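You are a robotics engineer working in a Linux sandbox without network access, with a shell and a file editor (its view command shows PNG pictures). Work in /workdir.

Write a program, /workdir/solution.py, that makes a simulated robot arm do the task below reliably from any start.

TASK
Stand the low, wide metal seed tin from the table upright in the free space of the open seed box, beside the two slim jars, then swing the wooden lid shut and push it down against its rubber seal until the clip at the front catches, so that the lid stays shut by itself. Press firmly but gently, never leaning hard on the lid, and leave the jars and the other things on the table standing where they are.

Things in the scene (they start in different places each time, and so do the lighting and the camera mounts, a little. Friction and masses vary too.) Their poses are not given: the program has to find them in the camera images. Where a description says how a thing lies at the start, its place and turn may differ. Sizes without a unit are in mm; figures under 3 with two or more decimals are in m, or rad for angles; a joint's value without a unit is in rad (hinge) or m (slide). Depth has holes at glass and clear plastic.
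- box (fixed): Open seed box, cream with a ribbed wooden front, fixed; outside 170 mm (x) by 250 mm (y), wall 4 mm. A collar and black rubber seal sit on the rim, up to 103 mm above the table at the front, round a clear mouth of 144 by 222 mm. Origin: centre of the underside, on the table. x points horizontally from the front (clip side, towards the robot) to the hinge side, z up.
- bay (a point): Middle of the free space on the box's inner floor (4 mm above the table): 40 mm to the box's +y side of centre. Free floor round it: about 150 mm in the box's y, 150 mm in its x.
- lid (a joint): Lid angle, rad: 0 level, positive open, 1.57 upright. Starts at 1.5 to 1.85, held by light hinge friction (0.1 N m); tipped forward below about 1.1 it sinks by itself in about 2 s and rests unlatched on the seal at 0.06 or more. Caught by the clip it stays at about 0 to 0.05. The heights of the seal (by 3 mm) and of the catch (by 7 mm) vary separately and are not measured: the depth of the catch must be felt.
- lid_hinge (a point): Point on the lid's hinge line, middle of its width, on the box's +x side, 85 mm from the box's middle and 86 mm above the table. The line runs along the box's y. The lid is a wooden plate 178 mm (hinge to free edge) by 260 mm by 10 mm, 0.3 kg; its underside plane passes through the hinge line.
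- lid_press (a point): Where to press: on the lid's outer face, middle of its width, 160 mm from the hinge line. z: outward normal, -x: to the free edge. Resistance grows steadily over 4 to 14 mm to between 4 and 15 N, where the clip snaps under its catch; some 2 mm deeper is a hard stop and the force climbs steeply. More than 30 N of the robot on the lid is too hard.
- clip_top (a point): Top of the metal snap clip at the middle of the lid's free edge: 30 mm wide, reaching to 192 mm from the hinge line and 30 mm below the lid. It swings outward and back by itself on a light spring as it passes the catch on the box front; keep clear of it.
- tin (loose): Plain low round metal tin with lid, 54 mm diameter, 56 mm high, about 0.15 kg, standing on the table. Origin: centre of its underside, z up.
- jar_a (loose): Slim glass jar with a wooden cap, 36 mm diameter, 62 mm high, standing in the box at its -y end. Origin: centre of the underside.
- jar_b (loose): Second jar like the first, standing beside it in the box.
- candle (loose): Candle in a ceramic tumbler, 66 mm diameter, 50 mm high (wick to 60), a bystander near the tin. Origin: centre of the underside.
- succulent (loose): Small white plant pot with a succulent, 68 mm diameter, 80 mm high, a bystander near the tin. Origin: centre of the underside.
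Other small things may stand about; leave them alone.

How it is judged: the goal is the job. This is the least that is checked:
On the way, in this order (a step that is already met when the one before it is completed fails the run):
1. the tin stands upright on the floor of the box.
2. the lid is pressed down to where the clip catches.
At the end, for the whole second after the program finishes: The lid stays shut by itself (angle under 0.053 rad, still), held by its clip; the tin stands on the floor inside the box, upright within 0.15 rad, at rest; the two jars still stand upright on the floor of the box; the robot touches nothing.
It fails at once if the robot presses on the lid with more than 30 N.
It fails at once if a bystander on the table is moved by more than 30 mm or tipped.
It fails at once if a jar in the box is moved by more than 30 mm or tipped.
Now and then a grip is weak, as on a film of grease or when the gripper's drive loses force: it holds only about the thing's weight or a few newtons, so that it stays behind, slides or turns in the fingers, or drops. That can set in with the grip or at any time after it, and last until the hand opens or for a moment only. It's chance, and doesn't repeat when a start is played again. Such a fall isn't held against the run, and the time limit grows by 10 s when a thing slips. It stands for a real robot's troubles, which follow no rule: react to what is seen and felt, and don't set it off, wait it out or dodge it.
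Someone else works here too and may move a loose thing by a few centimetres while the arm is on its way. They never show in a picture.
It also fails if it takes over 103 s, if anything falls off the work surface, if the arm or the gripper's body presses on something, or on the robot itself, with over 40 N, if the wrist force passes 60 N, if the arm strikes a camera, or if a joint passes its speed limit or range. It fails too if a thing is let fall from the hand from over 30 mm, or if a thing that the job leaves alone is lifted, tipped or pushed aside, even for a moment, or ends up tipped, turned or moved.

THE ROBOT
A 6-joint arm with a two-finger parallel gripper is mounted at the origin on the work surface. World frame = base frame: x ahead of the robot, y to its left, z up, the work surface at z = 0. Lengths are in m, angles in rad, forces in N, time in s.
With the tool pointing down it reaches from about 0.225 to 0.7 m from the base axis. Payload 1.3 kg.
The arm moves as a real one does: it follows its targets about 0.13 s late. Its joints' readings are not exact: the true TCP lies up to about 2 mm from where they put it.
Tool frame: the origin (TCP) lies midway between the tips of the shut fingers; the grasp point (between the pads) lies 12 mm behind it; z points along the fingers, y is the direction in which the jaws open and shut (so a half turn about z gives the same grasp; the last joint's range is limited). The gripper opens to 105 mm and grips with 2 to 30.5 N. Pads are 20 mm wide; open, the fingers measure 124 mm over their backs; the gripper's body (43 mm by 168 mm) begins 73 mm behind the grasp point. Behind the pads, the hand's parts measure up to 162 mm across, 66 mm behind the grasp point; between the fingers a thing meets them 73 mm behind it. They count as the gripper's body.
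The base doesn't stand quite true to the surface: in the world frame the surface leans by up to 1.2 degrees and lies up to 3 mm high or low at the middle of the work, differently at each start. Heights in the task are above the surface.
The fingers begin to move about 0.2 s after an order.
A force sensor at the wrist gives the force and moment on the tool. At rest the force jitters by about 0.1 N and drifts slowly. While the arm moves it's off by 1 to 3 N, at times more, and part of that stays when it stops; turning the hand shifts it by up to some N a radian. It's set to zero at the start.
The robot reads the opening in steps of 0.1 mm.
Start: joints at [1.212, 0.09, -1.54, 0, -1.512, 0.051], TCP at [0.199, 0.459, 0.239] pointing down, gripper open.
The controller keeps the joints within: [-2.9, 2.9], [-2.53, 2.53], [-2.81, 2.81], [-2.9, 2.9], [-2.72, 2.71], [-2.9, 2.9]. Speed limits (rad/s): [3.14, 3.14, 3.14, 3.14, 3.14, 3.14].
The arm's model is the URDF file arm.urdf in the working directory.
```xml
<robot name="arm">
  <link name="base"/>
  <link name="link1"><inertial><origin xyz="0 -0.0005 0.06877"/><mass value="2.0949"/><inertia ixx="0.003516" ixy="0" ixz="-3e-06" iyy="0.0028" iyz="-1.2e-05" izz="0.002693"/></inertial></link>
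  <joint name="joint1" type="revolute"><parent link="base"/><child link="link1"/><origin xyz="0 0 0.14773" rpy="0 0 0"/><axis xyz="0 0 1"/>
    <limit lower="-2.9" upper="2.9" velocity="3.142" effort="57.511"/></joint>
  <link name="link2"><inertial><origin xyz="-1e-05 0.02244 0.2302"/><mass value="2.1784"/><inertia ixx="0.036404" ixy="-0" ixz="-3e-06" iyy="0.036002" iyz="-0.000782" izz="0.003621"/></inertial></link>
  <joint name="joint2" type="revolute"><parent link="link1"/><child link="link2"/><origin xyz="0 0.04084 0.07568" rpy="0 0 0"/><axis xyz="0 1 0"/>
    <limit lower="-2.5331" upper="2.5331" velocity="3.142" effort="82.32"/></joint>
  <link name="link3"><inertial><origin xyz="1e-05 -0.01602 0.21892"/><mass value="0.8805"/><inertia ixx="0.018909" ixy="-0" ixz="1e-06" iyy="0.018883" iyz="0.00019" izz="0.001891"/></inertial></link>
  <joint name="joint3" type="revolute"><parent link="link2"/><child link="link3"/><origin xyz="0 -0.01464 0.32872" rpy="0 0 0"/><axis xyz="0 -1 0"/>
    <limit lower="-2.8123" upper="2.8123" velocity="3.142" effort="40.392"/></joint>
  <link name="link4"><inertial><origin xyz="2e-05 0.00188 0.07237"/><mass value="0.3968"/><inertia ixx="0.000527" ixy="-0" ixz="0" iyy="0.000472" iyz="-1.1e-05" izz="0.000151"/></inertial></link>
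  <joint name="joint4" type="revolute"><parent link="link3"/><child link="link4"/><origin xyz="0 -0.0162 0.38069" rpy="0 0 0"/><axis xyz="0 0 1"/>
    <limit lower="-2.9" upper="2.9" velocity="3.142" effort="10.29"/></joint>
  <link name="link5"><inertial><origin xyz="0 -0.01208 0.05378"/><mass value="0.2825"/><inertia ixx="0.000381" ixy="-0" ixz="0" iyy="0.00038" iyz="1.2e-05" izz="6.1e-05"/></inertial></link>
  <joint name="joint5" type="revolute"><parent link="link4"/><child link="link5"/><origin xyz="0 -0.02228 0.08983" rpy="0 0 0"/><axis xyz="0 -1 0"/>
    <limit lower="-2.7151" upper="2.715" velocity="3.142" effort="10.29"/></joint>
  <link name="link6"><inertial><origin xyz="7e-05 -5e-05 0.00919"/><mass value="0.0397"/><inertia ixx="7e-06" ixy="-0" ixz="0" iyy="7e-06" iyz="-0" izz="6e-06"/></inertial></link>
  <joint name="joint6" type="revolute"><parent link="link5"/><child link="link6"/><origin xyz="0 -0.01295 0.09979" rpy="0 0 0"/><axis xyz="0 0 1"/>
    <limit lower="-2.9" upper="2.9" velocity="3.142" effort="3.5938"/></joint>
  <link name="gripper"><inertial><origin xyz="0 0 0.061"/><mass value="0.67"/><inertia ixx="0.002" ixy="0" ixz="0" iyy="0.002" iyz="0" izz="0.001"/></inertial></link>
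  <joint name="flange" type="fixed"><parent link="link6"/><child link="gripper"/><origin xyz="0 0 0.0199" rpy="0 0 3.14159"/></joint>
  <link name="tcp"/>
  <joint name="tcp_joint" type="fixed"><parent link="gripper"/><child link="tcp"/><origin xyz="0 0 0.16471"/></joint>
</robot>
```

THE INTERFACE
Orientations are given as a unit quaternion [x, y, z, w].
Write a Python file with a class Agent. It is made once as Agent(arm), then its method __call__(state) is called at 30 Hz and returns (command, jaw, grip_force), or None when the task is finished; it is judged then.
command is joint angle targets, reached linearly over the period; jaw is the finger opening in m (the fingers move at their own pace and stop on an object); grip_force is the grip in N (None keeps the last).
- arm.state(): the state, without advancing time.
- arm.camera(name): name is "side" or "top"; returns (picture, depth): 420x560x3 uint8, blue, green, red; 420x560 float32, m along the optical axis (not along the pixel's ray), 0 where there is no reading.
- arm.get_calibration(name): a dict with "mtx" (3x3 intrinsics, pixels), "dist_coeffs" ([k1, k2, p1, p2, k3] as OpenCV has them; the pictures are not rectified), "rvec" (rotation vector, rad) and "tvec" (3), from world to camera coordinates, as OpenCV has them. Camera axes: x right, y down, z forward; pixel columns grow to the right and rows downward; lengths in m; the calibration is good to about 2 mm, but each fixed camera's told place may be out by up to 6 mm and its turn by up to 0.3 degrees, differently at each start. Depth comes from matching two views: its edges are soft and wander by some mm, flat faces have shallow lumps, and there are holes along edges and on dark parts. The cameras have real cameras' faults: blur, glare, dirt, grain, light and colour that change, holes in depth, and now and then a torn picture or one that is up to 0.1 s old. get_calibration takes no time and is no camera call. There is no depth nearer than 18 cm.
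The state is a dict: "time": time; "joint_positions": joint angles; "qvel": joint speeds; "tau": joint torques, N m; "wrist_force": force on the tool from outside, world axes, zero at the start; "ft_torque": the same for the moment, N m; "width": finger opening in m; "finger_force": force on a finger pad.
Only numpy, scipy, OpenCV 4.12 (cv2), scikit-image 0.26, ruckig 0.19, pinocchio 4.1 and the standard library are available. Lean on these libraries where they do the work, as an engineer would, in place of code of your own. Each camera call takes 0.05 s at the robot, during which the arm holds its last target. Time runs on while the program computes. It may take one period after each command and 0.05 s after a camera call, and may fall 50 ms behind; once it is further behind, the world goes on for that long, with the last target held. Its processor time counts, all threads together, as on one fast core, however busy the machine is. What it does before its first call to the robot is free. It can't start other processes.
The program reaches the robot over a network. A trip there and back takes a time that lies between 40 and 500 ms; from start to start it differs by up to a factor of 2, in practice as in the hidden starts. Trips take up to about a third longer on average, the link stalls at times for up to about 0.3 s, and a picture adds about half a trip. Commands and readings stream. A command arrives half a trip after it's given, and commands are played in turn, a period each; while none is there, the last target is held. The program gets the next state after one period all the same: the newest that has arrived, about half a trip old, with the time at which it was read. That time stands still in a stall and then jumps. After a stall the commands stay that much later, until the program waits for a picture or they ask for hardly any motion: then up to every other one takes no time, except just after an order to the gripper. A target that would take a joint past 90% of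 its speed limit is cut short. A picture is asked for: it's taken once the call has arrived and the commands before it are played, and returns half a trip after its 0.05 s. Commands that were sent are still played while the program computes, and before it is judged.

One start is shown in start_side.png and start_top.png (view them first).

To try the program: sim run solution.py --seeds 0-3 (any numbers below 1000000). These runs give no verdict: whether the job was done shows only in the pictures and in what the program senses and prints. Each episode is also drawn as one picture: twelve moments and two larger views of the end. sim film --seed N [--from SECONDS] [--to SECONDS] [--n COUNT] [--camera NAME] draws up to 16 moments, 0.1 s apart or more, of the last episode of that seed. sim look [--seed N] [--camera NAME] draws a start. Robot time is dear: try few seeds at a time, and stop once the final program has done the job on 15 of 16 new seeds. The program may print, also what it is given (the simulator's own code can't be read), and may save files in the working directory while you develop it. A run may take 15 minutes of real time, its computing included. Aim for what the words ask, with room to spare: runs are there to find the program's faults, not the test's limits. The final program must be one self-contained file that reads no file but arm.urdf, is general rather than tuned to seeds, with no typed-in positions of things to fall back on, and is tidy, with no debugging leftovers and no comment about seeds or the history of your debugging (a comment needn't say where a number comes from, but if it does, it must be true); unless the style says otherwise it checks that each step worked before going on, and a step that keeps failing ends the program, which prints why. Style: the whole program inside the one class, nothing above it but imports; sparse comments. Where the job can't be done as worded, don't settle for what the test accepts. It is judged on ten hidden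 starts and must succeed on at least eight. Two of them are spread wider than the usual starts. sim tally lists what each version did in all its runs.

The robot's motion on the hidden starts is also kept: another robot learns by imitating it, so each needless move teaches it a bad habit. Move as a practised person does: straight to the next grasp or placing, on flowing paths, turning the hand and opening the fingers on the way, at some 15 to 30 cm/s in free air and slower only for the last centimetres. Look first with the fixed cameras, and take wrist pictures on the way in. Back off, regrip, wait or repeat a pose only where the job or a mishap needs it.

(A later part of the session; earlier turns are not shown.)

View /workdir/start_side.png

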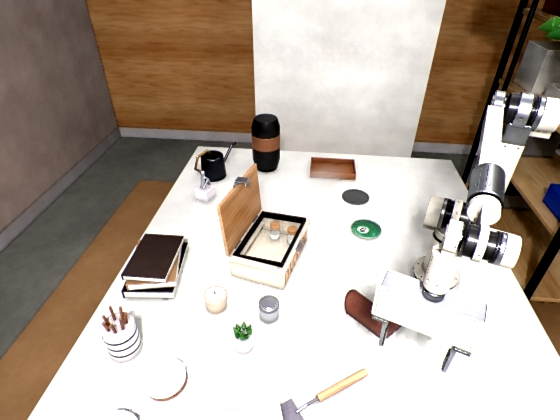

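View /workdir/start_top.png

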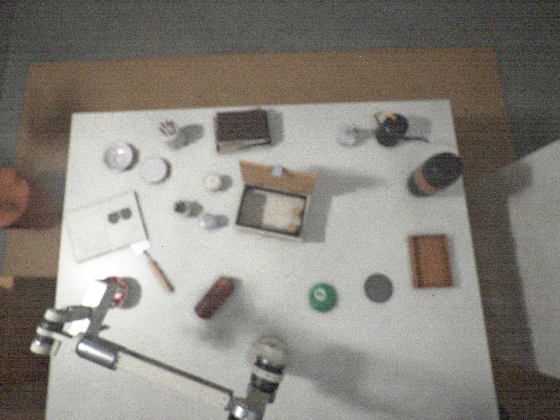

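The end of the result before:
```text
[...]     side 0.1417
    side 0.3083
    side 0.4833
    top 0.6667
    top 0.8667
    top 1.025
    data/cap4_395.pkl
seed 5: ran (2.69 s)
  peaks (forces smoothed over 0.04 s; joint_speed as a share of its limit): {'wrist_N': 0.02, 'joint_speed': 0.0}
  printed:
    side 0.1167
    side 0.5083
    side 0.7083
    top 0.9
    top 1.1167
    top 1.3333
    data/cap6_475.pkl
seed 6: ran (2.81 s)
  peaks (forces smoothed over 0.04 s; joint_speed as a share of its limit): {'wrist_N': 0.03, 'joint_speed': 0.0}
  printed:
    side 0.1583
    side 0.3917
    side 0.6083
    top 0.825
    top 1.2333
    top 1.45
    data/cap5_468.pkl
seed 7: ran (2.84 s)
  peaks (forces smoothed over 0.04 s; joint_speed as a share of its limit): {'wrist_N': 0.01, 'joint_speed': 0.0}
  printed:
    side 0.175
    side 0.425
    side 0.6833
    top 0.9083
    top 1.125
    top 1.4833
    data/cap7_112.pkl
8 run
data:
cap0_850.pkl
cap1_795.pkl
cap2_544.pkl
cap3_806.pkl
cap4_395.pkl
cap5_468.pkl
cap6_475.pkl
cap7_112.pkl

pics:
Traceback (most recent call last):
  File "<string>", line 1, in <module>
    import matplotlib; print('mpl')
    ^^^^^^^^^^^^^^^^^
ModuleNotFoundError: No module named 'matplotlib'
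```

```bash
cd /workdir; cd data; mv cap1_795.pkl s0.pkl; mv cap2_544.pkl s1.pkl; mv cap3_806.pkl s2.pkl; mv cap0_850.pkl s3.pkl; mv cap4_395.pkl s4.pkl; mv cap6_475.pkl s5.pkl; mv cap5_468.pkl s6.pkl; mv cap7_112.pkl s7.pkl; cd ..
cat > util.py <<'E'
import numpy as np, cv2, pickle
def load(i): return pickle.load(open(f'data/s{i}.pkl','rb'))
def cloud(dep,cal):
    h,w=dep.shape
    uv=np.stack(np.meshgrid(np.arange(w),np.arange(h)),-1).reshape(-1,1,2).astype(np.float64)
    n=cv2.undistortPoints(uv,cal['mtx'],cal['dist_coeffs']).reshape(h,w,2)
    R=cv2.Rodrigues(cal['rvec'])[0]
    P=np.dstack([n*dep[...,None],dep])
    return (P-cal['tvec'])@R
E
python - <<'E'
from util import *
for n in('side','top'):
    ims=[]
    for i in range(8):
        d=load(i); c=d[n+'_cal']; R=cv2.Rodrigues(c['rvec'])[0]; print(n,(-R.T@c['tvec']).round(3))
        ims.append(d[n][0][0])
    cv2.imwrite(f'pics/all_{n}.png',np.vstack([np.hstack(ims[:3]),np.hstack(ims[3:6]),np.hstack(ims[6:]+[ims[0]*0])]))
E
```

View /workdir/pics/all_side.png

View /workdir/pics/all_top.png

```text
side [0.418 0.86  0.866]
side [0.431 0.885 0.868]
side [0.41  0.875 0.901]
side [0.38  0.888 0.855]
side [0.443 0.86  0.883]
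side [0.4   0.865 0.888]
side [0.43  0.867 0.873]
side [0.391 0.851 0.889]
top [ 0.268 -0.056  1.291]
top [ 0.272 -0.029  1.313]
top [ 0.257 -0.032  1.313]
top [ 0.249 -0.038  1.308]
top [ 0.267 -0.039  1.318]
top [ 0.261 -0.041  1.299]
top [ 0.306 -0.049  1.308]
top [ 0.235 -0.061  1.292]
```

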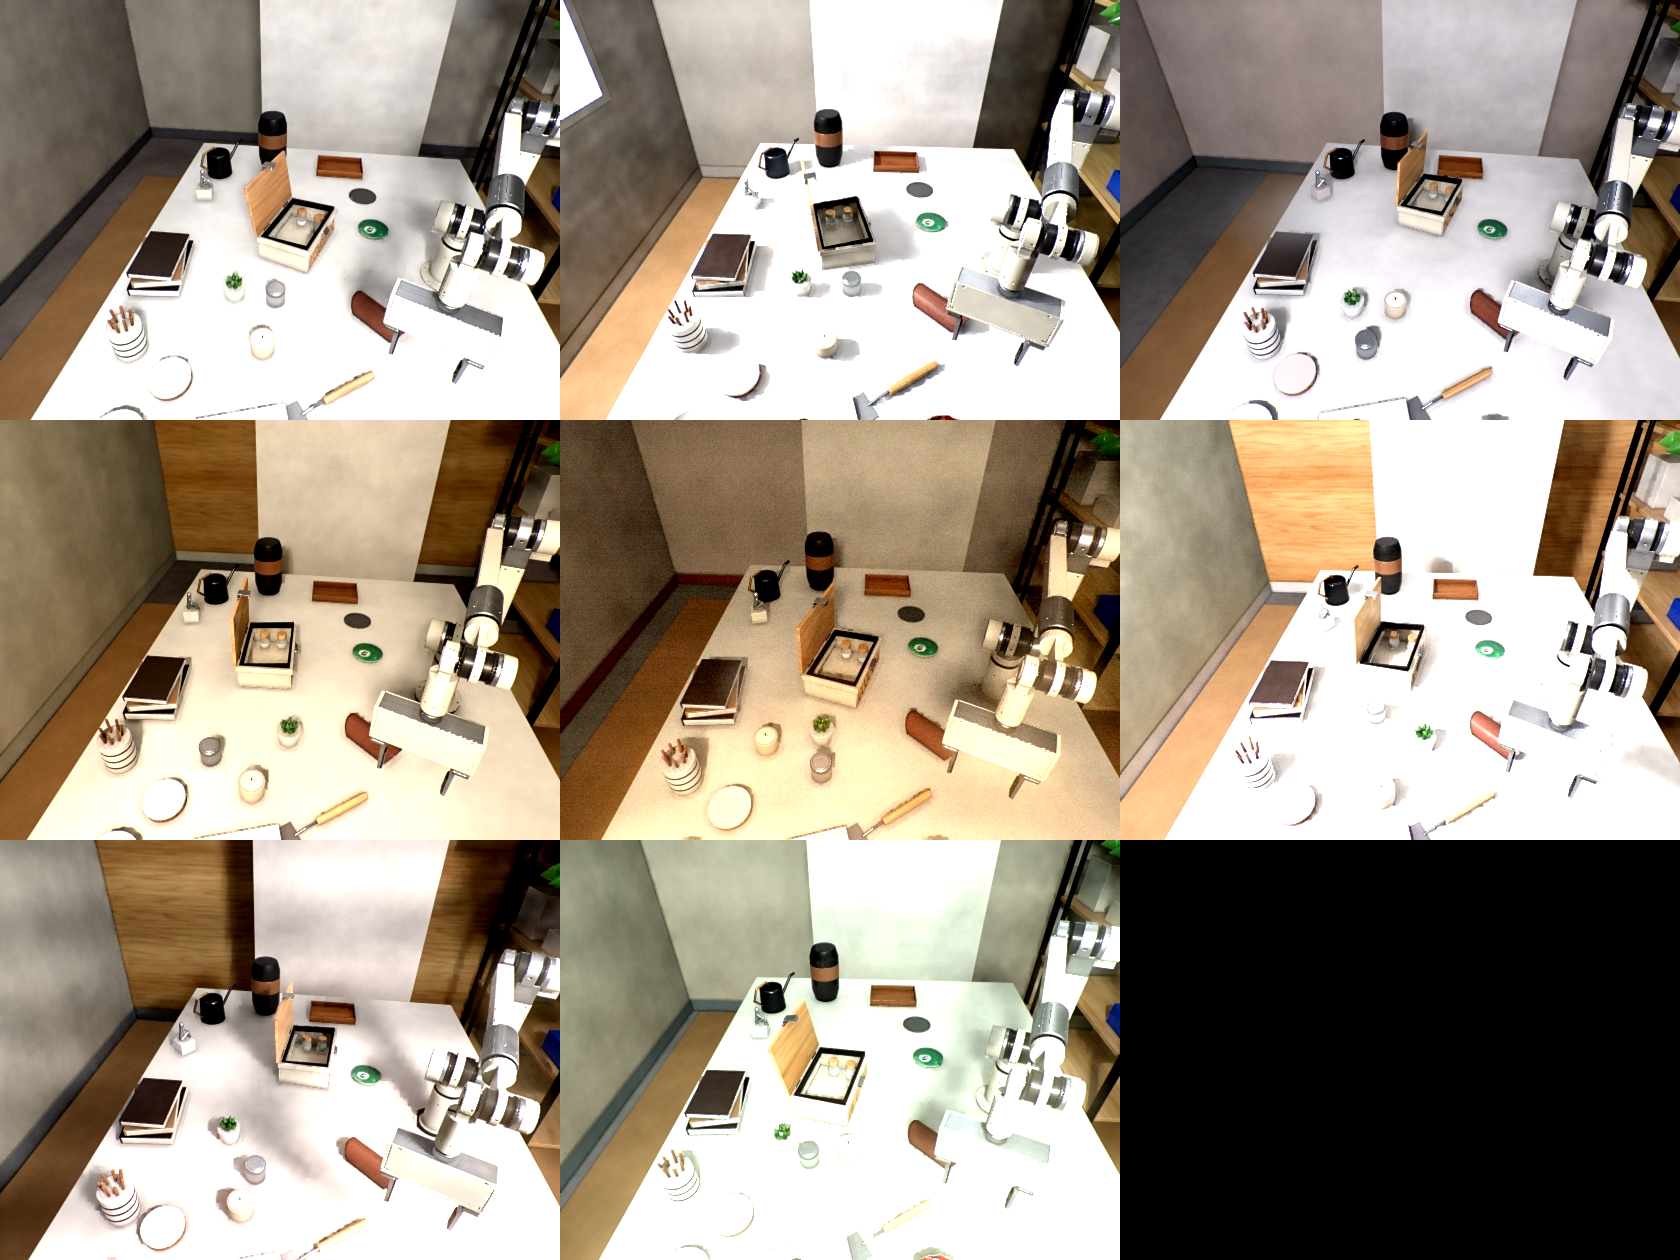

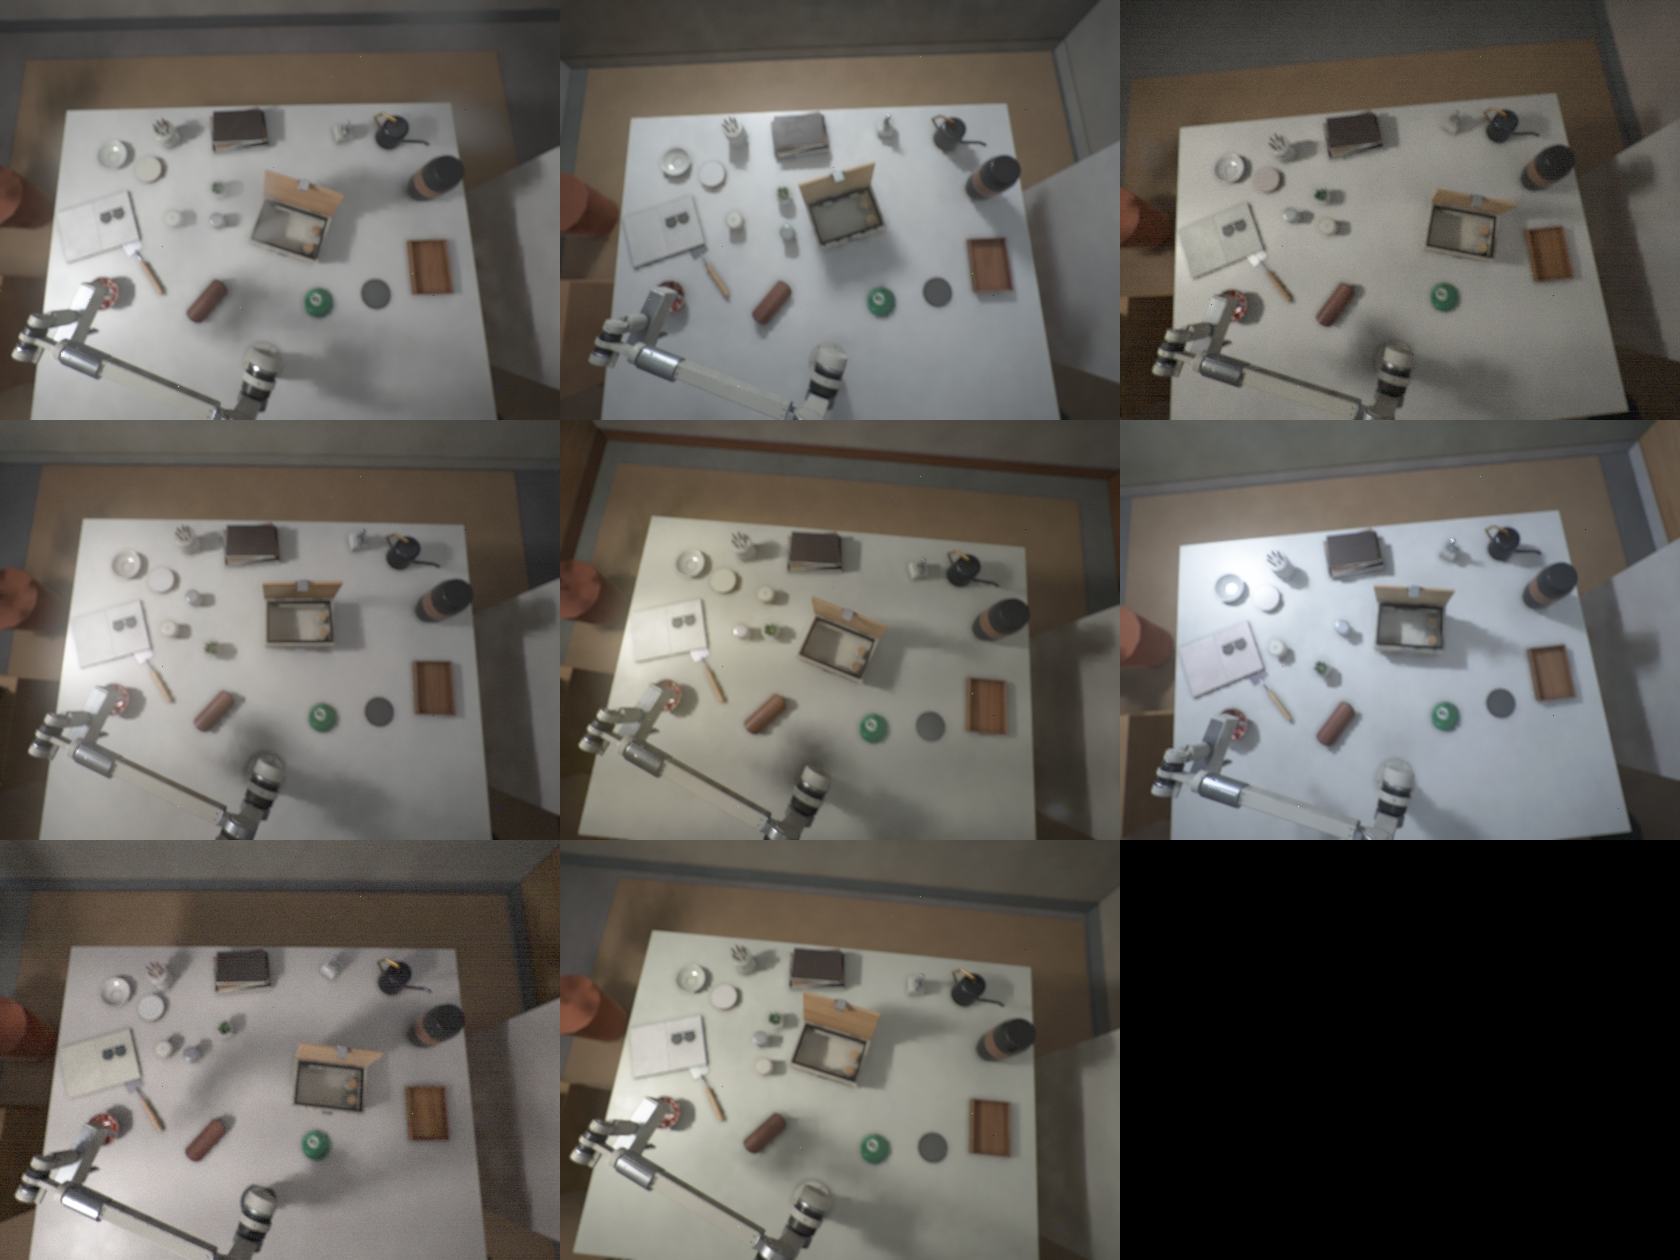

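```bash
cd /workdir; cat >> util.py <<'E'
def plane(P,ok):
    m=ok&(P[...,0]>.15)&(P[...,0]<.75)&(abs(P[...,1])<.5)&(abs(P[...,2])<.03)
    p=P[m]; A=np.c_[p[:,:2],np.ones(len(p))]; k=np.ones(len(p),bool)
    for t in(.012,.008,.005,.004):
        c=np.linalg.lstsq(A[k],p[k,2],rcond=None)[0]; r=p[:,2]-A@c; k=abs(r)<t
    return c,r[k].std()
def hm(P,ok,c,col=None,res=.0015):
    h=P[...,2]-(P[...,0]*c[0]+P[...,1]*c[1]+c[2])
    p=P[ok];hh=h[ok];o=np.argsort(hh);p=p[o];hh=hh[o]
    im=np.zeros((int(.5/res),int(.85/res),3),np.uint8)
    cm=cv2.applyColorMap(np.clip((hh+.01)/.15*255,0,255).astype(np.uint8)[:,None],cv2.COLORMAP_TURBO)[:,0] if col is None else col[ok][o]
    r=((.75-p[:,0])/res).astype(int);q=((.5-p[:,1])/res).astype(int)
    k=(r>=0)&(r<im.shape[0]-1)&(q>=0)&(q<im.shape[1]-1)
    for a in(0,1):
        for b in(0,1): im[r[k]+a,q[k]+b]=cm[k]
    return im
E
python - <<'E'
from util import *
rows=[];rows2=[]
for i in range(8):
    d=load(i);row=[];r2=[]
    for n in('side','top'):
        dep=d[n][0][1];P=cloud(dep,d[n+'_cal']);c,s=plane(P,dep>0);print(i,n,c.round(4),round(c@[.45,0,1],4),s.round(4), np.std((dep-d[n][1][1])[(dep>0)&(d[n][1][1]>0)&(abs(P[...,2])<.02)]))
        row.append(hm(P,dep>0,c))
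        h=P[...,2]-(P[...,0]*c[0]+P[...,1]*c[1]+c[2])
        im=cv2.applyColorMap(np.clip((h+.01)/.15*255,0,255).astype(np.uint8),cv2.COLORMAP_TURBO);im[dep==0]=0
        sl=np.s_[130:380,170:370] if n=='side' else np.s_[100:300,150:400]
        f=lambda x:cv2.resize(x[sl],None,fx=2 if n=='side' else 2.5,fy=2 if n=='side' else 2.5,interpolation=cv2.INTER_NEAREST)
        r2+=[f(im)]+([f(d[n][0][0])] if n=='side' else [])
    rows.append(np.hstack(row));rows2.append(np.hstack(r2))
cv2.imwrite('pics/hm.png',np.vstack(rows[:4]));cv2.imwrite('pics/hm2.png',np.vstack([rows2[k] for k in(0,1,5)]))
E
```

View /workdir/pics/hm.png

View /workdir/pics/hm2.png

```text
0 side [-0.0051  0.0131 -0.0012] -0.0035 0.002 0.0059838714
0 top [-0.0023  0.0123  0.0076] 0.0066 0.0022 0.0052350764
1 side [-0.0188 -0.0025  0.0084] -0.0001 0.002 0.0058819246
1 top [-0.0186  0.0039  0.0104] 0.002 0.0022 0.00539618
2 side [ 0.0073  0.0161 -0.0063] -0.003 0.002 0.0059387647
2 top [ 0.0056  0.0132 -0.004 ] -0.0015 0.0022 0.0055318982
3 side [ 0.0213 -0.0005 -0.0083] 0.0013 0.002 0.0059309495
3 top [ 0.02    0.0023 -0.0107] -0.0017 0.0022 0.005471236
4 side [-0.015  -0.0011  0.0037] -0.003 0.002 0.005929532
4 top [-0.0141 -0.0038  0.0012] -0.0052 0.0022 0.0055080354
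5 side [ 0.0008  0.0197 -0.0034] -0.0031 0.002 0.006172614
5 top [-0.0012  0.0174 -0.0003] -0.0009 0.0022 0.005342718
6 side [-0.0113  0.0031  0.0112] 0.0061 0.0019 0.0058988505
6 top [-0.0143 -0.0014  0.0086] 0.0021 0.0022 0.0053869546
7 side [ 0.0101  0.0153 -0.0062] -0.0016 0.002 0.006121661
7 top [ 0.0132  0.0153 -0.0055] 0.0004 0.0022 0.005334495
```

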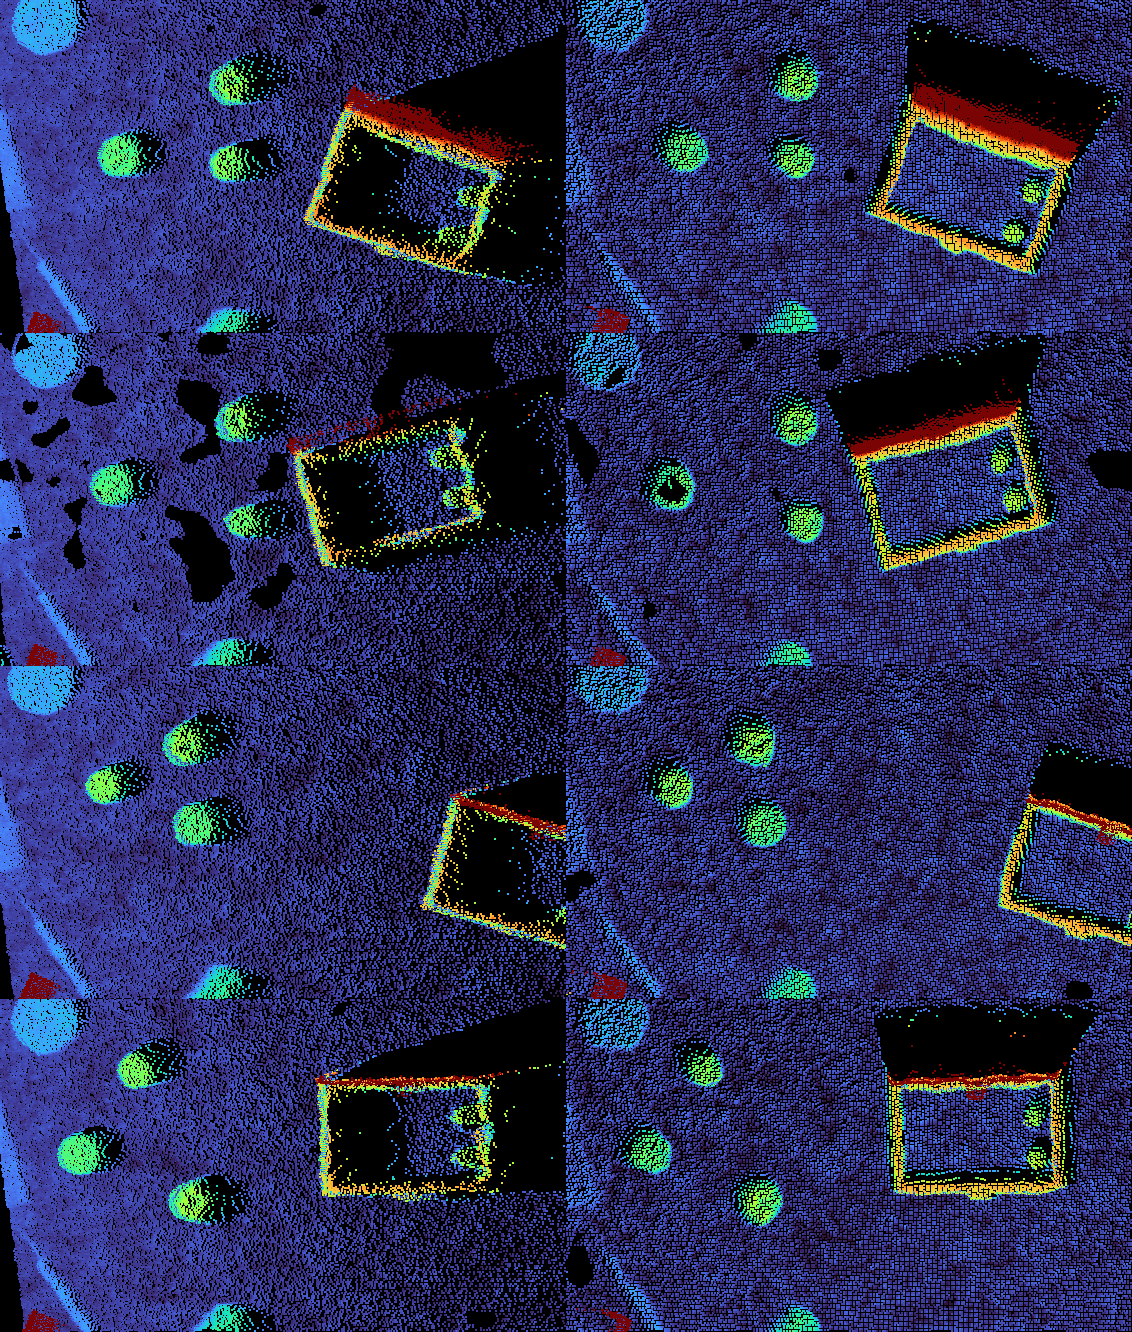

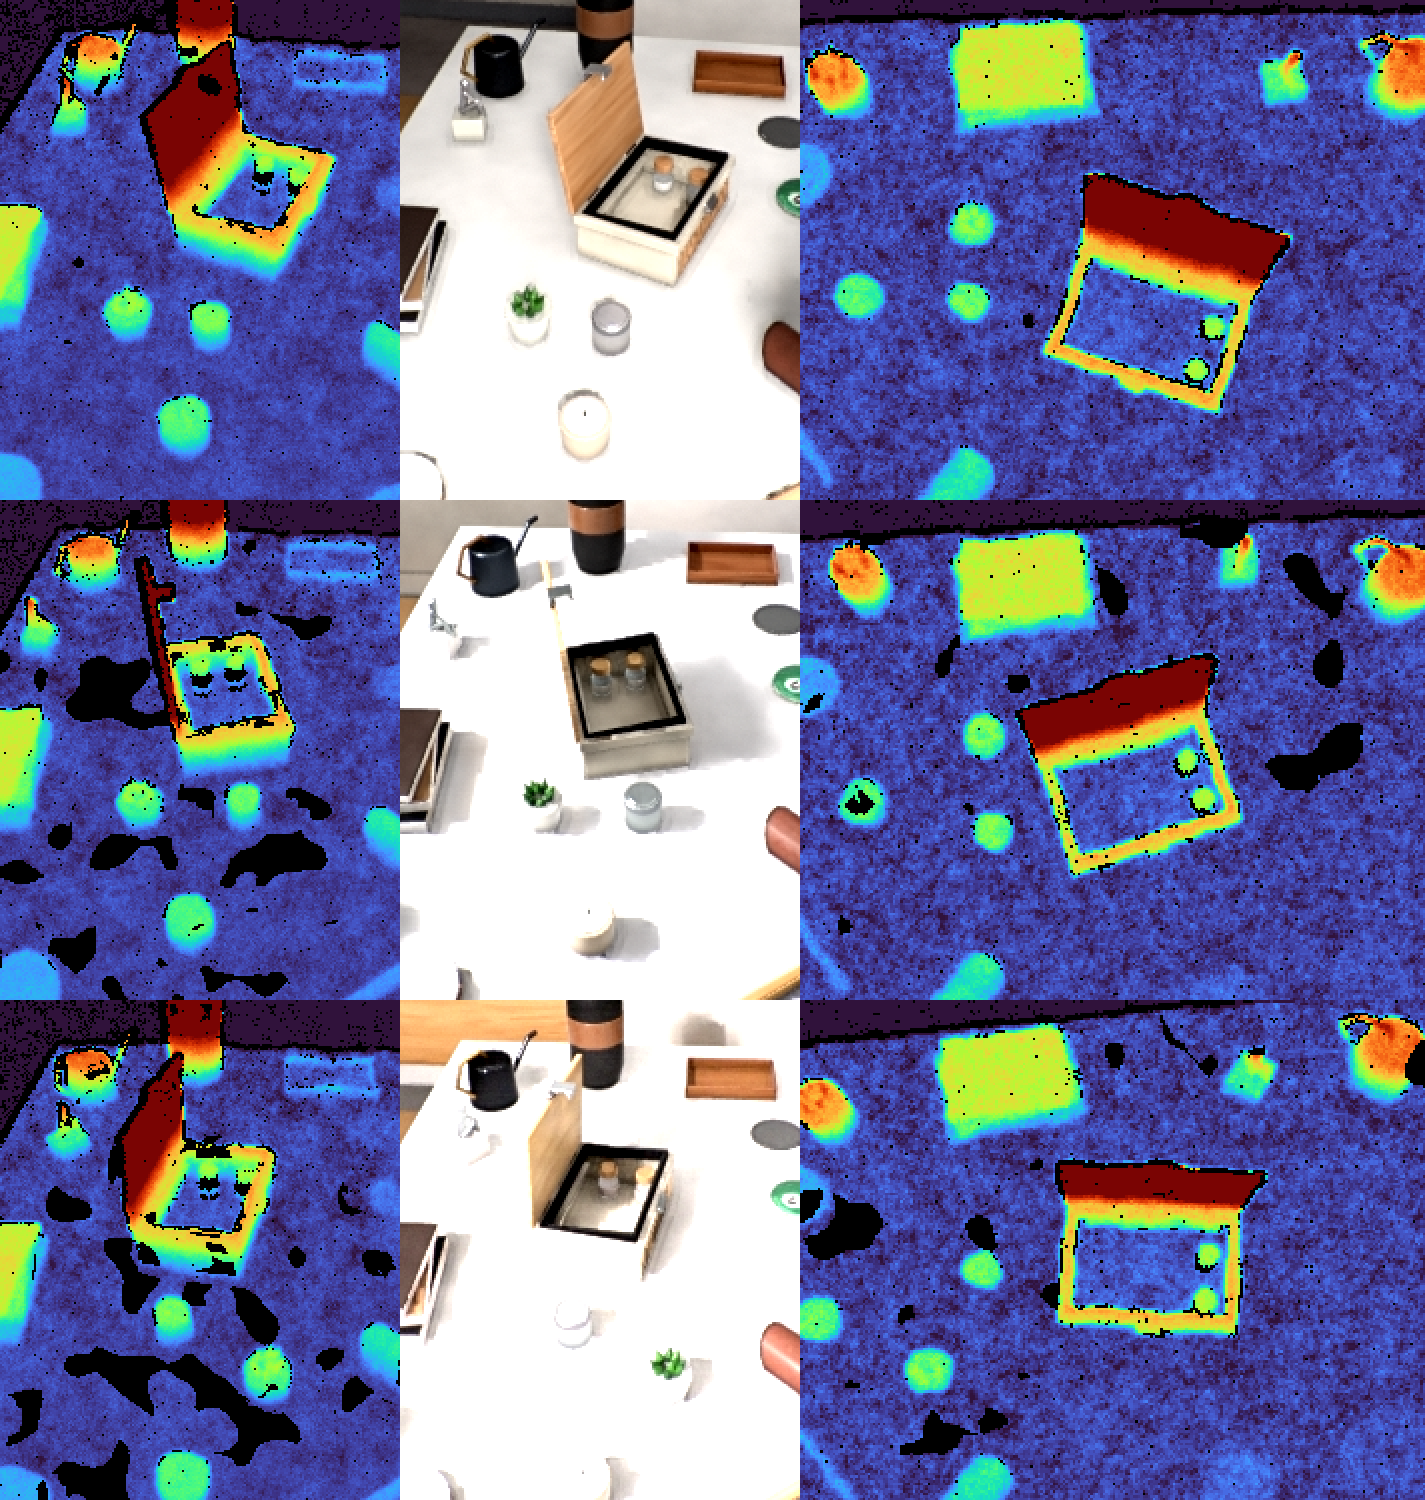

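```bash
cd /workdir; cat > proto.py <<'E'
from util import *
from scipy.spatial.transform import Rotation as Rot
from scipy.optimize import least_squares
from scipy import ndimage as ndi
import time
def level(P,ok):
    c,_=plane(P,ok); n=np.array([-c[0],-c[1],1]);n/=np.linalg.norm(n)
    R=Rot.align_vectors([n],[[0,0,1]])[0].as_matrix(); o=np.array([.45,0,c@[.45,0,1]])
    return (P-o)@R+[.45,0,0]
def tobox(p,b):
    c,s=np.cos(b[2]),np.sin(b[2]);d=p-[b[0],b[1],0]
    return np.c_[c*d[:,0]+s*d[:,1],-s*d[:,0]+c*d[:,1],d[:,2]]
def coarse(p):
    r=.005;H=np.zeros((200,300),np.float32)
    i=(p[:,0]/r).astype(int);j=((p[:,1]+.75)/r).astype(int);k=(i>=0)&(i<200)&(j>=0)&(j<300)
    rim=H.copy();low=H.copy()
    m=k&(p[:,2]>.07)&(p[:,2]<.115);rim[i[m],j[m]]=1
    m=k&(abs(p[:,2])<.02);low[i[m],j[m]]=1
    g=np.stack(np.mgrid[-34:35,-34:35],-1).reshape(-1,2)*r;best=(-1,)
    for a in np.arange(-1.2,1.21,.06):
        q=tobox(np.c_[g,g[:,0]*0],(0,0,a));d=np.maximum(abs(q[:,0])-.0785,abs(q[:,1])-.118).reshape(69,69)
        ring=(abs(d)<.007).astype('f4');ins=(d<-.02).astype('f4')
        S=cv2.filter2D(rim,-1,ring/ring.sum()-ins/ins.sum())
        _,v,_,l=cv2.minMaxLoc(S)
        if v>best[0]:best=(v,(l[1]+.5)*r,(l[0]+.5)*r-.75,a)
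    return best
def sd(q,c,h):
    d=abs(q-c)-h;return np.linalg.norm(np.maximum(d,0),axis=1)+np.minimum(d.max(1),0)
def boxd(p,b):
    q=tobox(p,b);x,y,z=q.T
    e=np.maximum(abs(x)-.085,abs(y)-.125)
    wall=np.hypot(np.maximum(abs(e+.002)-.002,0),np.maximum(z-.086,0))
    top=.094-.1*x
    col=np.hypot(np.maximum(abs(e+.007)-.006,0),np.maximum(np.maximum(z-top,.08-z),0))
    c,s=np.cos(b[3]),np.sin(b[3]);u=-(x-.085)*c+(z-.086)*s;w=(x-.085)*s+(z-.086)*c
    lid=abs(sd(np.c_[u,y,w],[.089,0,.005],[.089,.13,.005]))
    return np.minimum(np.minimum(wall,col),lid)
if __name__=='__main__':
  acc={'side':[],'top':[]}
  for i in range(8):
    d=load(i);C={}
    for n in('top','side'):
        dep=d[n][0][1];P=level(cloud(dep,d[n+'_cal']),dep>0);C[n]=P[dep>0]
    t=time.time();b0=coarse(C['top']);t1=time.time()-t
    out=[]
    for n in C:
        p=C[n];q=tobox(p,b0[1:]);p=p[(q[:,2]>.015)&(q[:,2]<.3)&(q[:,0]>-.1)&(q[:,0]<.16)&(abs(q[:,1])<.145)]
        A=np.arange(1.3,2,.04);a=A[np.argmin([np.minimum(boxd(p,[*b0[1:],a]),.01).sum() for a in A])]
        r=least_squares(lambda b:boxd(p,b),[*b0[1:],a],loss='cauchy',f_scale=.003,x_scale=[.01,.01,.1,.1]);out.append(r.x)
        acc[n].append(tobox(p,out[0] if n=='top' else r.x))
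    print(i,np.round(b0,3),round(t1,3),out[0].round(4),(out[1]-out[0]).round(4))
  ims=[]
  for n in acc:
    q=np.vstack(acc[n]);row=[]
    for sel,ax in((abs(q[:,1])<.09,0),(abs(q[:,0])<.06,1),(q[:,1]>.105,0)):
        im=np.histogram2d(-q[sel,2],q[sel,ax],[np.arange(-.14,0,.001),np.arange(-.15,.15,.001)])[0]
        im=cv2.resize(np.clip(im*40,0,255).astype('u1'),None,fx=2,fy=2);im=cv2.cvtColor(im,cv2.COLOR_GRAY2BGR)
        for v in((-85,85),(-125,125))[ax]: im[:,300+2*v]=(0,0,255)
        im[280-172]=(0,255,0);row.append(im)
    ims.append(np.hstack(row))
  cv2.imwrite('pics/sec.png',np.vstack(ims))
E
python proto.py
python - <<'E'
from util import *
ims=[cv2.resize(load(i)['side'][0][0][250:400,360:540],None,fx=4,fy=4,interpolation=cv2.INTER_CUBIC) for i in (2,3)]
cv2.imwrite('pics/g.png',np.hstack(ims))
E
```

View /workdir/pics/sec.png

View /workdir/pics/g.png

```text
0 [ 0.948  0.468 -0.108 -0.36 ] 0.096 [ 0.4644 -0.1039 -0.3532  1.7736] [-0.0048  0.0002  0.0166  0.0019]
1 [ 0.901  0.512 -0.078  0.24 ] 0.093 [ 0.5096 -0.0733  0.2633  1.6652] [ 0.0062 -0.0092  0.0018  0.006 ]
2 [ 0.919  0.438 -0.288 -0.3  ] 0.095 [ 0.4348 -0.2841 -0.3025  1.5524] [ 0.004   0.0062  0.021  -0.0191]
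3 [ 0.937  0.548 -0.112  0.   ] 0.094 [ 0.5425 -0.1131 -0.0158  1.5684] [0.0037 0.0063 0.0326 0.0043]
4 [ 0.934  0.478 -0.047 -0.3  ] 0.093 [ 0.4749 -0.0451 -0.3047  1.5786] [ 0.0048 -0.0001  0.0124 -0.0119]
5 [ 0.918  0.538 -0.108 -0.18 ] 0.096 [ 0.5357 -0.1042 -0.1698  1.5321] [ 0.0024 -0.002   0.0092  0.011 ]
6 [ 0.934  0.413 -0.247 -0.12 ] 0.093 [ 0.4096 -0.2475 -0.1062  1.6345] [ 0.0012  0.009   0.0034 -0.0002]
7 [ 0.91   0.522 -0.007 -0.18 ] 0.093 [ 0.5235 -0.0062 -0.2009  1.808 ] [-0.0022  0.0026  0.0015 -0.0249]
```

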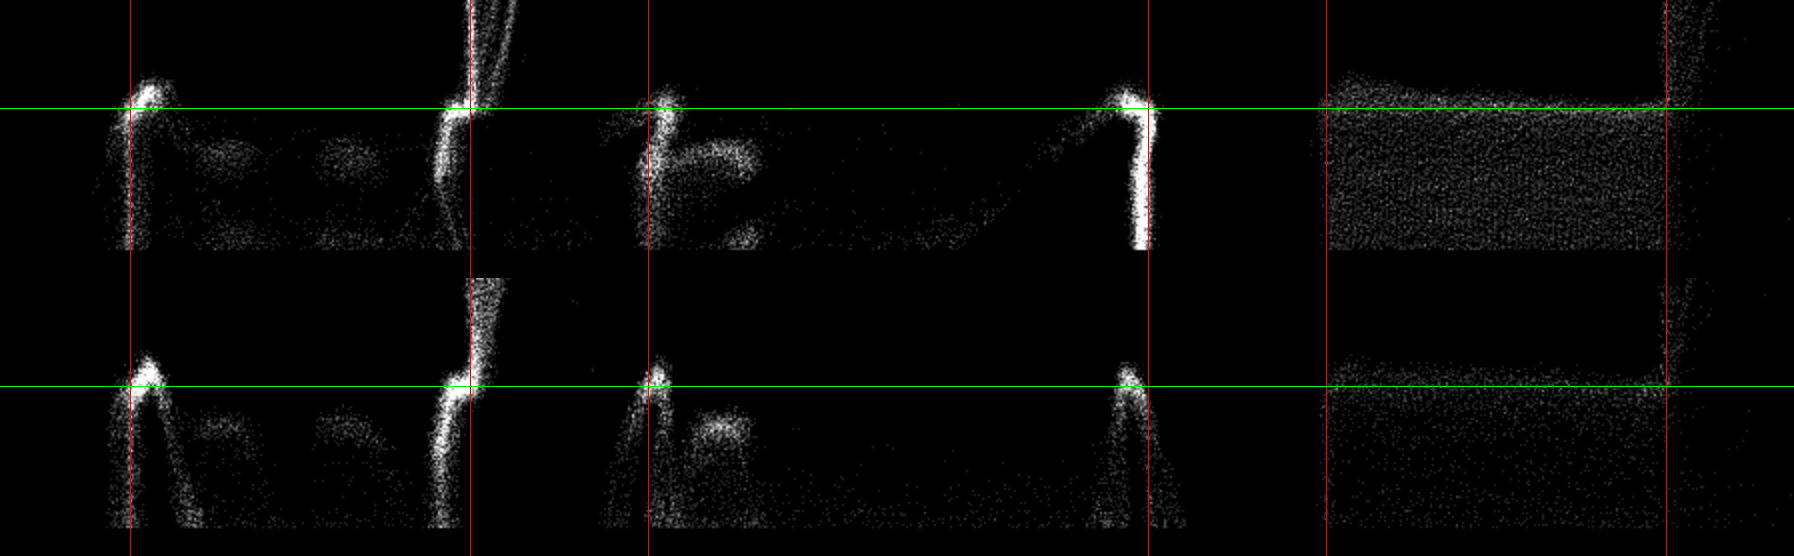

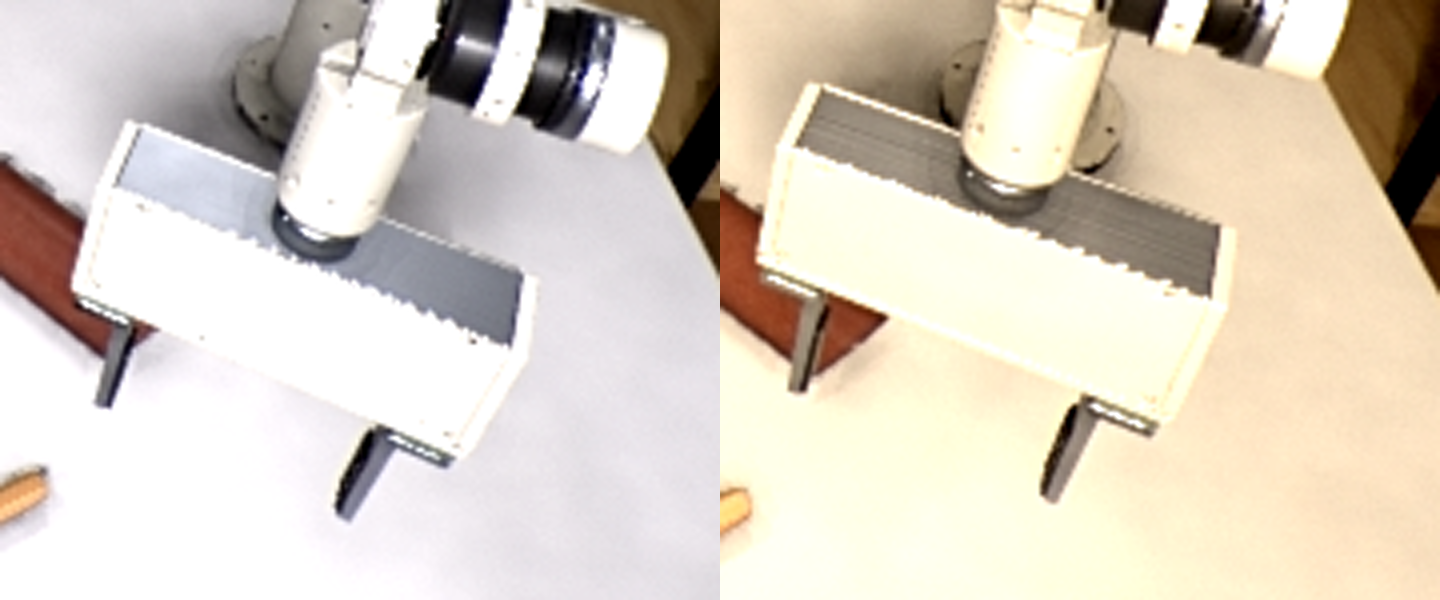

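```bash
cd /workdir; cat > proto2.py <<'E'
from proto import *
def cyl(p,c):
    a=np.hypot(p[:,0]-c[0],p[:,1]-c[1])-c[2];b=p[:,2]-c[3]
    return np.hypot(np.maximum(a,0),np.maximum(b,0))+np.minimum(np.maximum(a,b),0)
for i in range(8):
    d=load(i);C={};print('seed',i)
    for n in('top','side'):
        im,dep=d[n][0];P=level(cloud(dep,d[n+'_cal']),dep>0);C[n]=P[dep>0],im[dep>0].astype(float)
    p=C['top'][0];r=.004
    m=(p[:,2]>.035)&(p[:,0]>.1)&(p[:,0]<.9)&(abs(p[:,1])<.6);p=p[m]
    G=np.zeros((250,300),'u1');ij=((p[:,0]/r).astype(int),((p[:,1]+.6)/r).astype(int));G[ij]=1
    G=cv2.morphologyEx(G,cv2.MORPH_CLOSE,np.ones((3,3),'u1'));L,k=ndi.label(G);l=L[ij]
    for j in range(1,k+1):
        q=p[l==j]
        if len(q)<50 or len(q)>450 or np.percentile(q[:,2],95)>.1:continue
        c0=q[:,:2].mean(0);s='  '
        for n in C:
            P,col=C[n];m=(np.hypot(*(P[:,:2]-c0).T)<.048)&(P[:,2]>.012)&(P[:,2]<.1)
            if m.sum()<20: continue
            f=least_squares(lambda c:cyl(P[m],c),[*c0,.027,.056],loss='cauchy',f_scale=.002);c=f.x
            rr=np.hypot(*(P[:,:2]-c[:2]).T);t=(rr<.018)&(P[:,2]>.03)&(P[:,2]<.1);tb=(rr<.1)&(abs(P[:,2])<.006)
            cc=np.median(col[t],0)/np.median(col[tb],0)
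            s+=f'{n} xy {c[0]*1e3:.0f},{c[1]*1e3:.0f} r {c[2]*1e3:.1f} h {c[3]*1e3:.1f} res {np.mean(np.minimum(abs(f.fun),.006))*1e3:.2f} sd {P[t,2].std()*1e3:.1f} b/r {cc[0]/cc[2]:.2f} b/g {cc[0]/cc[1]:.2f} v {cc.mean():.2f}| '
        print(s)
E
python proto2.py
```

```text
seed 0
  top xy 263,555 r 39.1 h 669.3 res 4.19 sd nan b/r nan b/g nan v nan| 
  top xy 513,159 r 28.2 h 55.4 res 2.48 sd 3.9 b/r 1.01 b/g 1.01 v 0.88| side xy 504,157 r 26.8 h 57.1 res 1.71 sd 1.9 b/r 0.96 b/g 1.00 v 0.77| 
  top xy 526,324 r 32.8 h 51.4 res 2.52 sd 3.5 b/r 0.98 b/g 0.98 v 1.00| side xy 517,319 r 32.4 h 51.4 res 1.72 sd 2.4 b/r 1.00 b/g 1.00 v 1.00| 
  top xy 631,156 r 30.7 h 57.9 res 3.00 sd 4.6 b/r 0.98 b/g 0.91 v 0.60| side xy 625,152 r 31.1 h 58.1 res 2.70 sd 4.3 b/r 0.69 b/g 0.43 v 0.34| 
seed 1
  top xy 260,585 r 46.4 h 42.5 res 3.59 sd nan b/r nan b/g nan v nan| 
  top xy 466,144 r 27.4 h 56.4 res 2.66 sd 3.8 b/r 1.00 b/g 0.98 v 0.79| side xy 467,135 r 24.0 h 54.9 res 1.85 sd 2.1 b/r 1.04 b/g 0.99 v 0.64| 
  top xy 520,343 r 34.1 h 49.5 res 2.62 sd 3.8 b/r 0.97 b/g 0.97 v 0.99| side xy 522,332 r 30.2 h 50.3 res 1.65 sd 1.8 b/r 1.00 b/g 1.00 v 1.00| 
  top xy 563,-165 r 30.8 h 66.7 res 4.80 sd 13.3 b/r 0.75 b/g 0.85 v 0.85| side xy 565,-173 r 25.4 h 63.0 res 3.91 sd 11.3 b/r 0.54 b/g 0.67 v 0.52| 
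  top xy 615,157 r 31.4 h 57.5 res 2.97 sd 4.6 b/r 0.91 b/g 0.86 v 0.52| side xy 617,143 r 29.4 h 57.0 res 2.94 sd 4.7 b/r 0.80 b/g 0.52 v 0.29| 
seed 2
  top xy 200,524 r 38.8 h 42.4 res 3.80 sd nan b/r nan b/g nan v nan| 
  top xy 261,573 r 53.7 h 52.4 res 3.88 sd nan b/r nan b/g nan v nan| 
  top xy 514,205 r 32.6 h 50.0 res 2.50 sd 3.4 b/r 0.98 b/g 0.98 v 0.99| side xy 513,207 r 32.6 h 51.0 res 1.69 sd 1.8 b/r 0.99 b/g 0.99 v 1.00| 
  top xy 569,342 r 30.1 h 58.5 res 2.25 sd 3.2 b/r 1.05 b/g 1.03 v 0.89| side xy 572,342 r 27.5 h 58.2 res 1.73 sd 1.9 b/r 1.11 b/g 1.09 v 0.46| 
  top xy 634,219 r 31.2 h 56.9 res 3.24 sd 4.6 b/r 0.96 b/g 0.79 v 0.40| side xy 633,222 r 30.2 h 58.8 res 2.82 sd 4.1 b/r 0.80 b/g 0.40 v 0.27| 
  top xy 894,-328 r 32.7 h 54.7 res 3.64 sd 15.2 b/r 1.00 b/g 0.99 v 0.72| side xy 893,-325 r 33.9 h 55.1 res 3.89 sd 15.9 b/r 1.02 b/g 1.03 v 0.63| 
seed 3
  top xy 448,210 r 31.4 h 57.3 res 3.20 sd 5.1 b/r 0.91 b/g 0.88 v 0.56| side xy 448,213 r 29.6 h 60.3 res 2.90 sd 3.4 b/r 0.46 b/g 0.32 v 0.28| 
  top xy 522,377 r 32.7 h 51.0 res 2.58 sd 3.4 b/r 0.98 b/g 0.98 v 1.02| side xy 519,380 r 31.0 h 51.1 res 1.53 sd 1.9 b/r 1.01 b/g 1.01 v 1.00| 
  top xy 647,292 r 25.1 h 57.4 res 2.38 sd 3.1 b/r 1.01 b/g 1.02 v 0.84| side xy 646,293 r 29.1 h 57.2 res 1.71 sd 1.7 b/r 0.85 b/g 0.94 v 0.61| 
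seed 4
  top xy 197,524 r 32.6 h 68.6 res 4.04 sd 23.8 b/r 0.78 b/g 0.92 v 0.74| 
  top xy 238,585 r 73.1 h 39.6 res 3.61 sd nan b/r nan b/g nan v nan| 
  top xy 515,323 r 29.2 h 56.9 res 2.29 sd 2.8 b/r 1.05 b/g 1.06 v 1.05| side xy 514,319 r 28.1 h 56.0 res 1.62 sd 2.1 b/r 0.88 b/g 1.05 v 0.79| 
  top xy 528,216 r 30.6 h 57.7 res 2.95 sd 4.5 b/r 0.85 b/g 0.80 v 0.54| side xy 528,208 r 30.3 h 57.5 res 3.05 sd 4.5 b/r 0.24 b/g 0.22 v 0.32| 
  top xy 673,250 r 31.5 h 51.2 res 2.81 sd 4.8 b/r 1.00 b/g 1.00 v 1.06| side xy 672,247 r 32.0 h 51.3 res 1.85 sd 1.9 b/r 1.06 b/g 1.01 v 1.04| 
seed 5
  top xy 255,564 r 49.6 h 65.5 res 3.94 sd nan b/r nan b/g nan v nan| 
  top xy 424,231 r 31.9 h 55.9 res 3.06 sd 4.9 b/r 0.95 b/g 0.89 v 0.51| side xy 421,229 r 30.4 h 57.2 res 2.90 sd 4.8 b/r 0.80 b/g 0.48 v 0.42| 
  top xy 517,394 r 33.0 h 53.2 res 2.43 sd 3.6 b/r 0.98 b/g 0.98 v 1.03| side xy 514,391 r 32.5 h 50.7 res 1.76 sd 2.2 b/r 1.00 b/g 1.00 v 1.00| 
  top xy 567,140 r 27.4 h 55.3 res 2.62 sd 3.5 b/r 1.06 b/g 1.03 v 0.93| side xy 564,137 r 28.4 h 56.5 res 1.85 sd 2.3 b/r 1.00 b/g 1.00 v 1.00| 
  top xy 838,-304 r 31.8 h 64.9 res 4.22 sd 16.1 b/r 1.02 b/g 1.01 v 0.70| side xy 841,-311 r 36.2 h 49.7 res 3.33 sd 14.6 b/r 1.00 b/g 1.00 v 0.95| 
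seed 6
  top xy 257,589 r 77.9 h 77.4 res 3.68 sd nan b/r nan b/g nan v nan| 
  top xy 270,577 r 36.7 h 39.2 res 4.22 sd 19.0 b/r 0.61 b/g 0.95 v 0.50| 
  top xy 529,257 r 28.8 h 56.7 res 2.55 sd 2.9 b/r 1.05 b/g 1.03 v 0.82| side xy 532,262 r 27.9 h 56.4 res 1.74 sd 1.9 b/r 0.97 b/g 1.01 v 0.79| 
  top xy 549,367 r 32.6 h 50.4 res 2.41 sd 3.9 b/r 1.00 b/g 0.98 v 1.06| side xy 551,368 r 32.2 h 51.0 res 1.69 sd 1.9 b/r 1.00 b/g 1.00 v 1.00| 
  top xy 626,137 r 31.5 h 60.0 res 3.13 sd 5.3 b/r 0.94 b/g 0.76 v 0.53| side xy 628,142 r 29.2 h 57.5 res 2.87 sd 4.1 b/r 0.55 b/g 0.31 v 0.24| 
  top xy 890,-276 r 33.6 h 52.9 res 3.63 sd 14.8 b/r 1.04 b/g 1.03 v 0.75| side xy 887,-276 r 33.2 h 55.2 res 3.40 sd 13.8 b/r 1.05 b/g 1.02 v 0.68| 
seed 7
  top xy 458,230 r 31.8 h 51.5 res 2.39 sd 3.0 b/r 0.99 b/g 1.01 v 1.02| side xy 458,227 r 32.8 h 52.2 res 1.64 sd 2.0 b/r 1.00 b/g 1.00 v 1.00| 
  top xy 560,260 r 26.4 h 52.6 res 2.31 sd 3.2 b/r 1.06 b/g 1.06 v 0.85| side xy 564,256 r 27.8 h 57.6 res 1.69 sd 2.0 b/r 0.97 b/g 0.92 v 0.79| 
  top xy 638,215 r 32.5 h 56.5 res 2.97 sd 4.4 b/r 0.96 b/g 0.84 v 0.49| side xy 641,211 r 30.0 h 56.7 res 3.04 sd 4.9 b/r 0.71 b/g 0.44 v 0.45| 
numpy/_core/fromnumeric.py:3860: RuntimeWarning: Mean of empty slice.
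  return _methods._mean(a, axis=axis, dtype=dtype,
numpy/_core/_methods.py:136: RuntimeWarning: invalid value encountered in divide
  ret = um.true_divide(
numpy/_core/_methods.py:222: RuntimeWarning: Degrees of freedom <= 0 for slice
  ret = _var(a, axis=axis, dtype=dtype, out=out, ddof=ddof,
numpy/_core/_methods.py:180: RuntimeWarning: invalid value encountered in divide
  arrmean = um.true_divide(arrmean, div, out=arrmean,
numpy/_core/_methods.py:214: RuntimeWarning: invalid value encountered in scalar divide
  ret = ret.dtype.type(ret / rcount)
```

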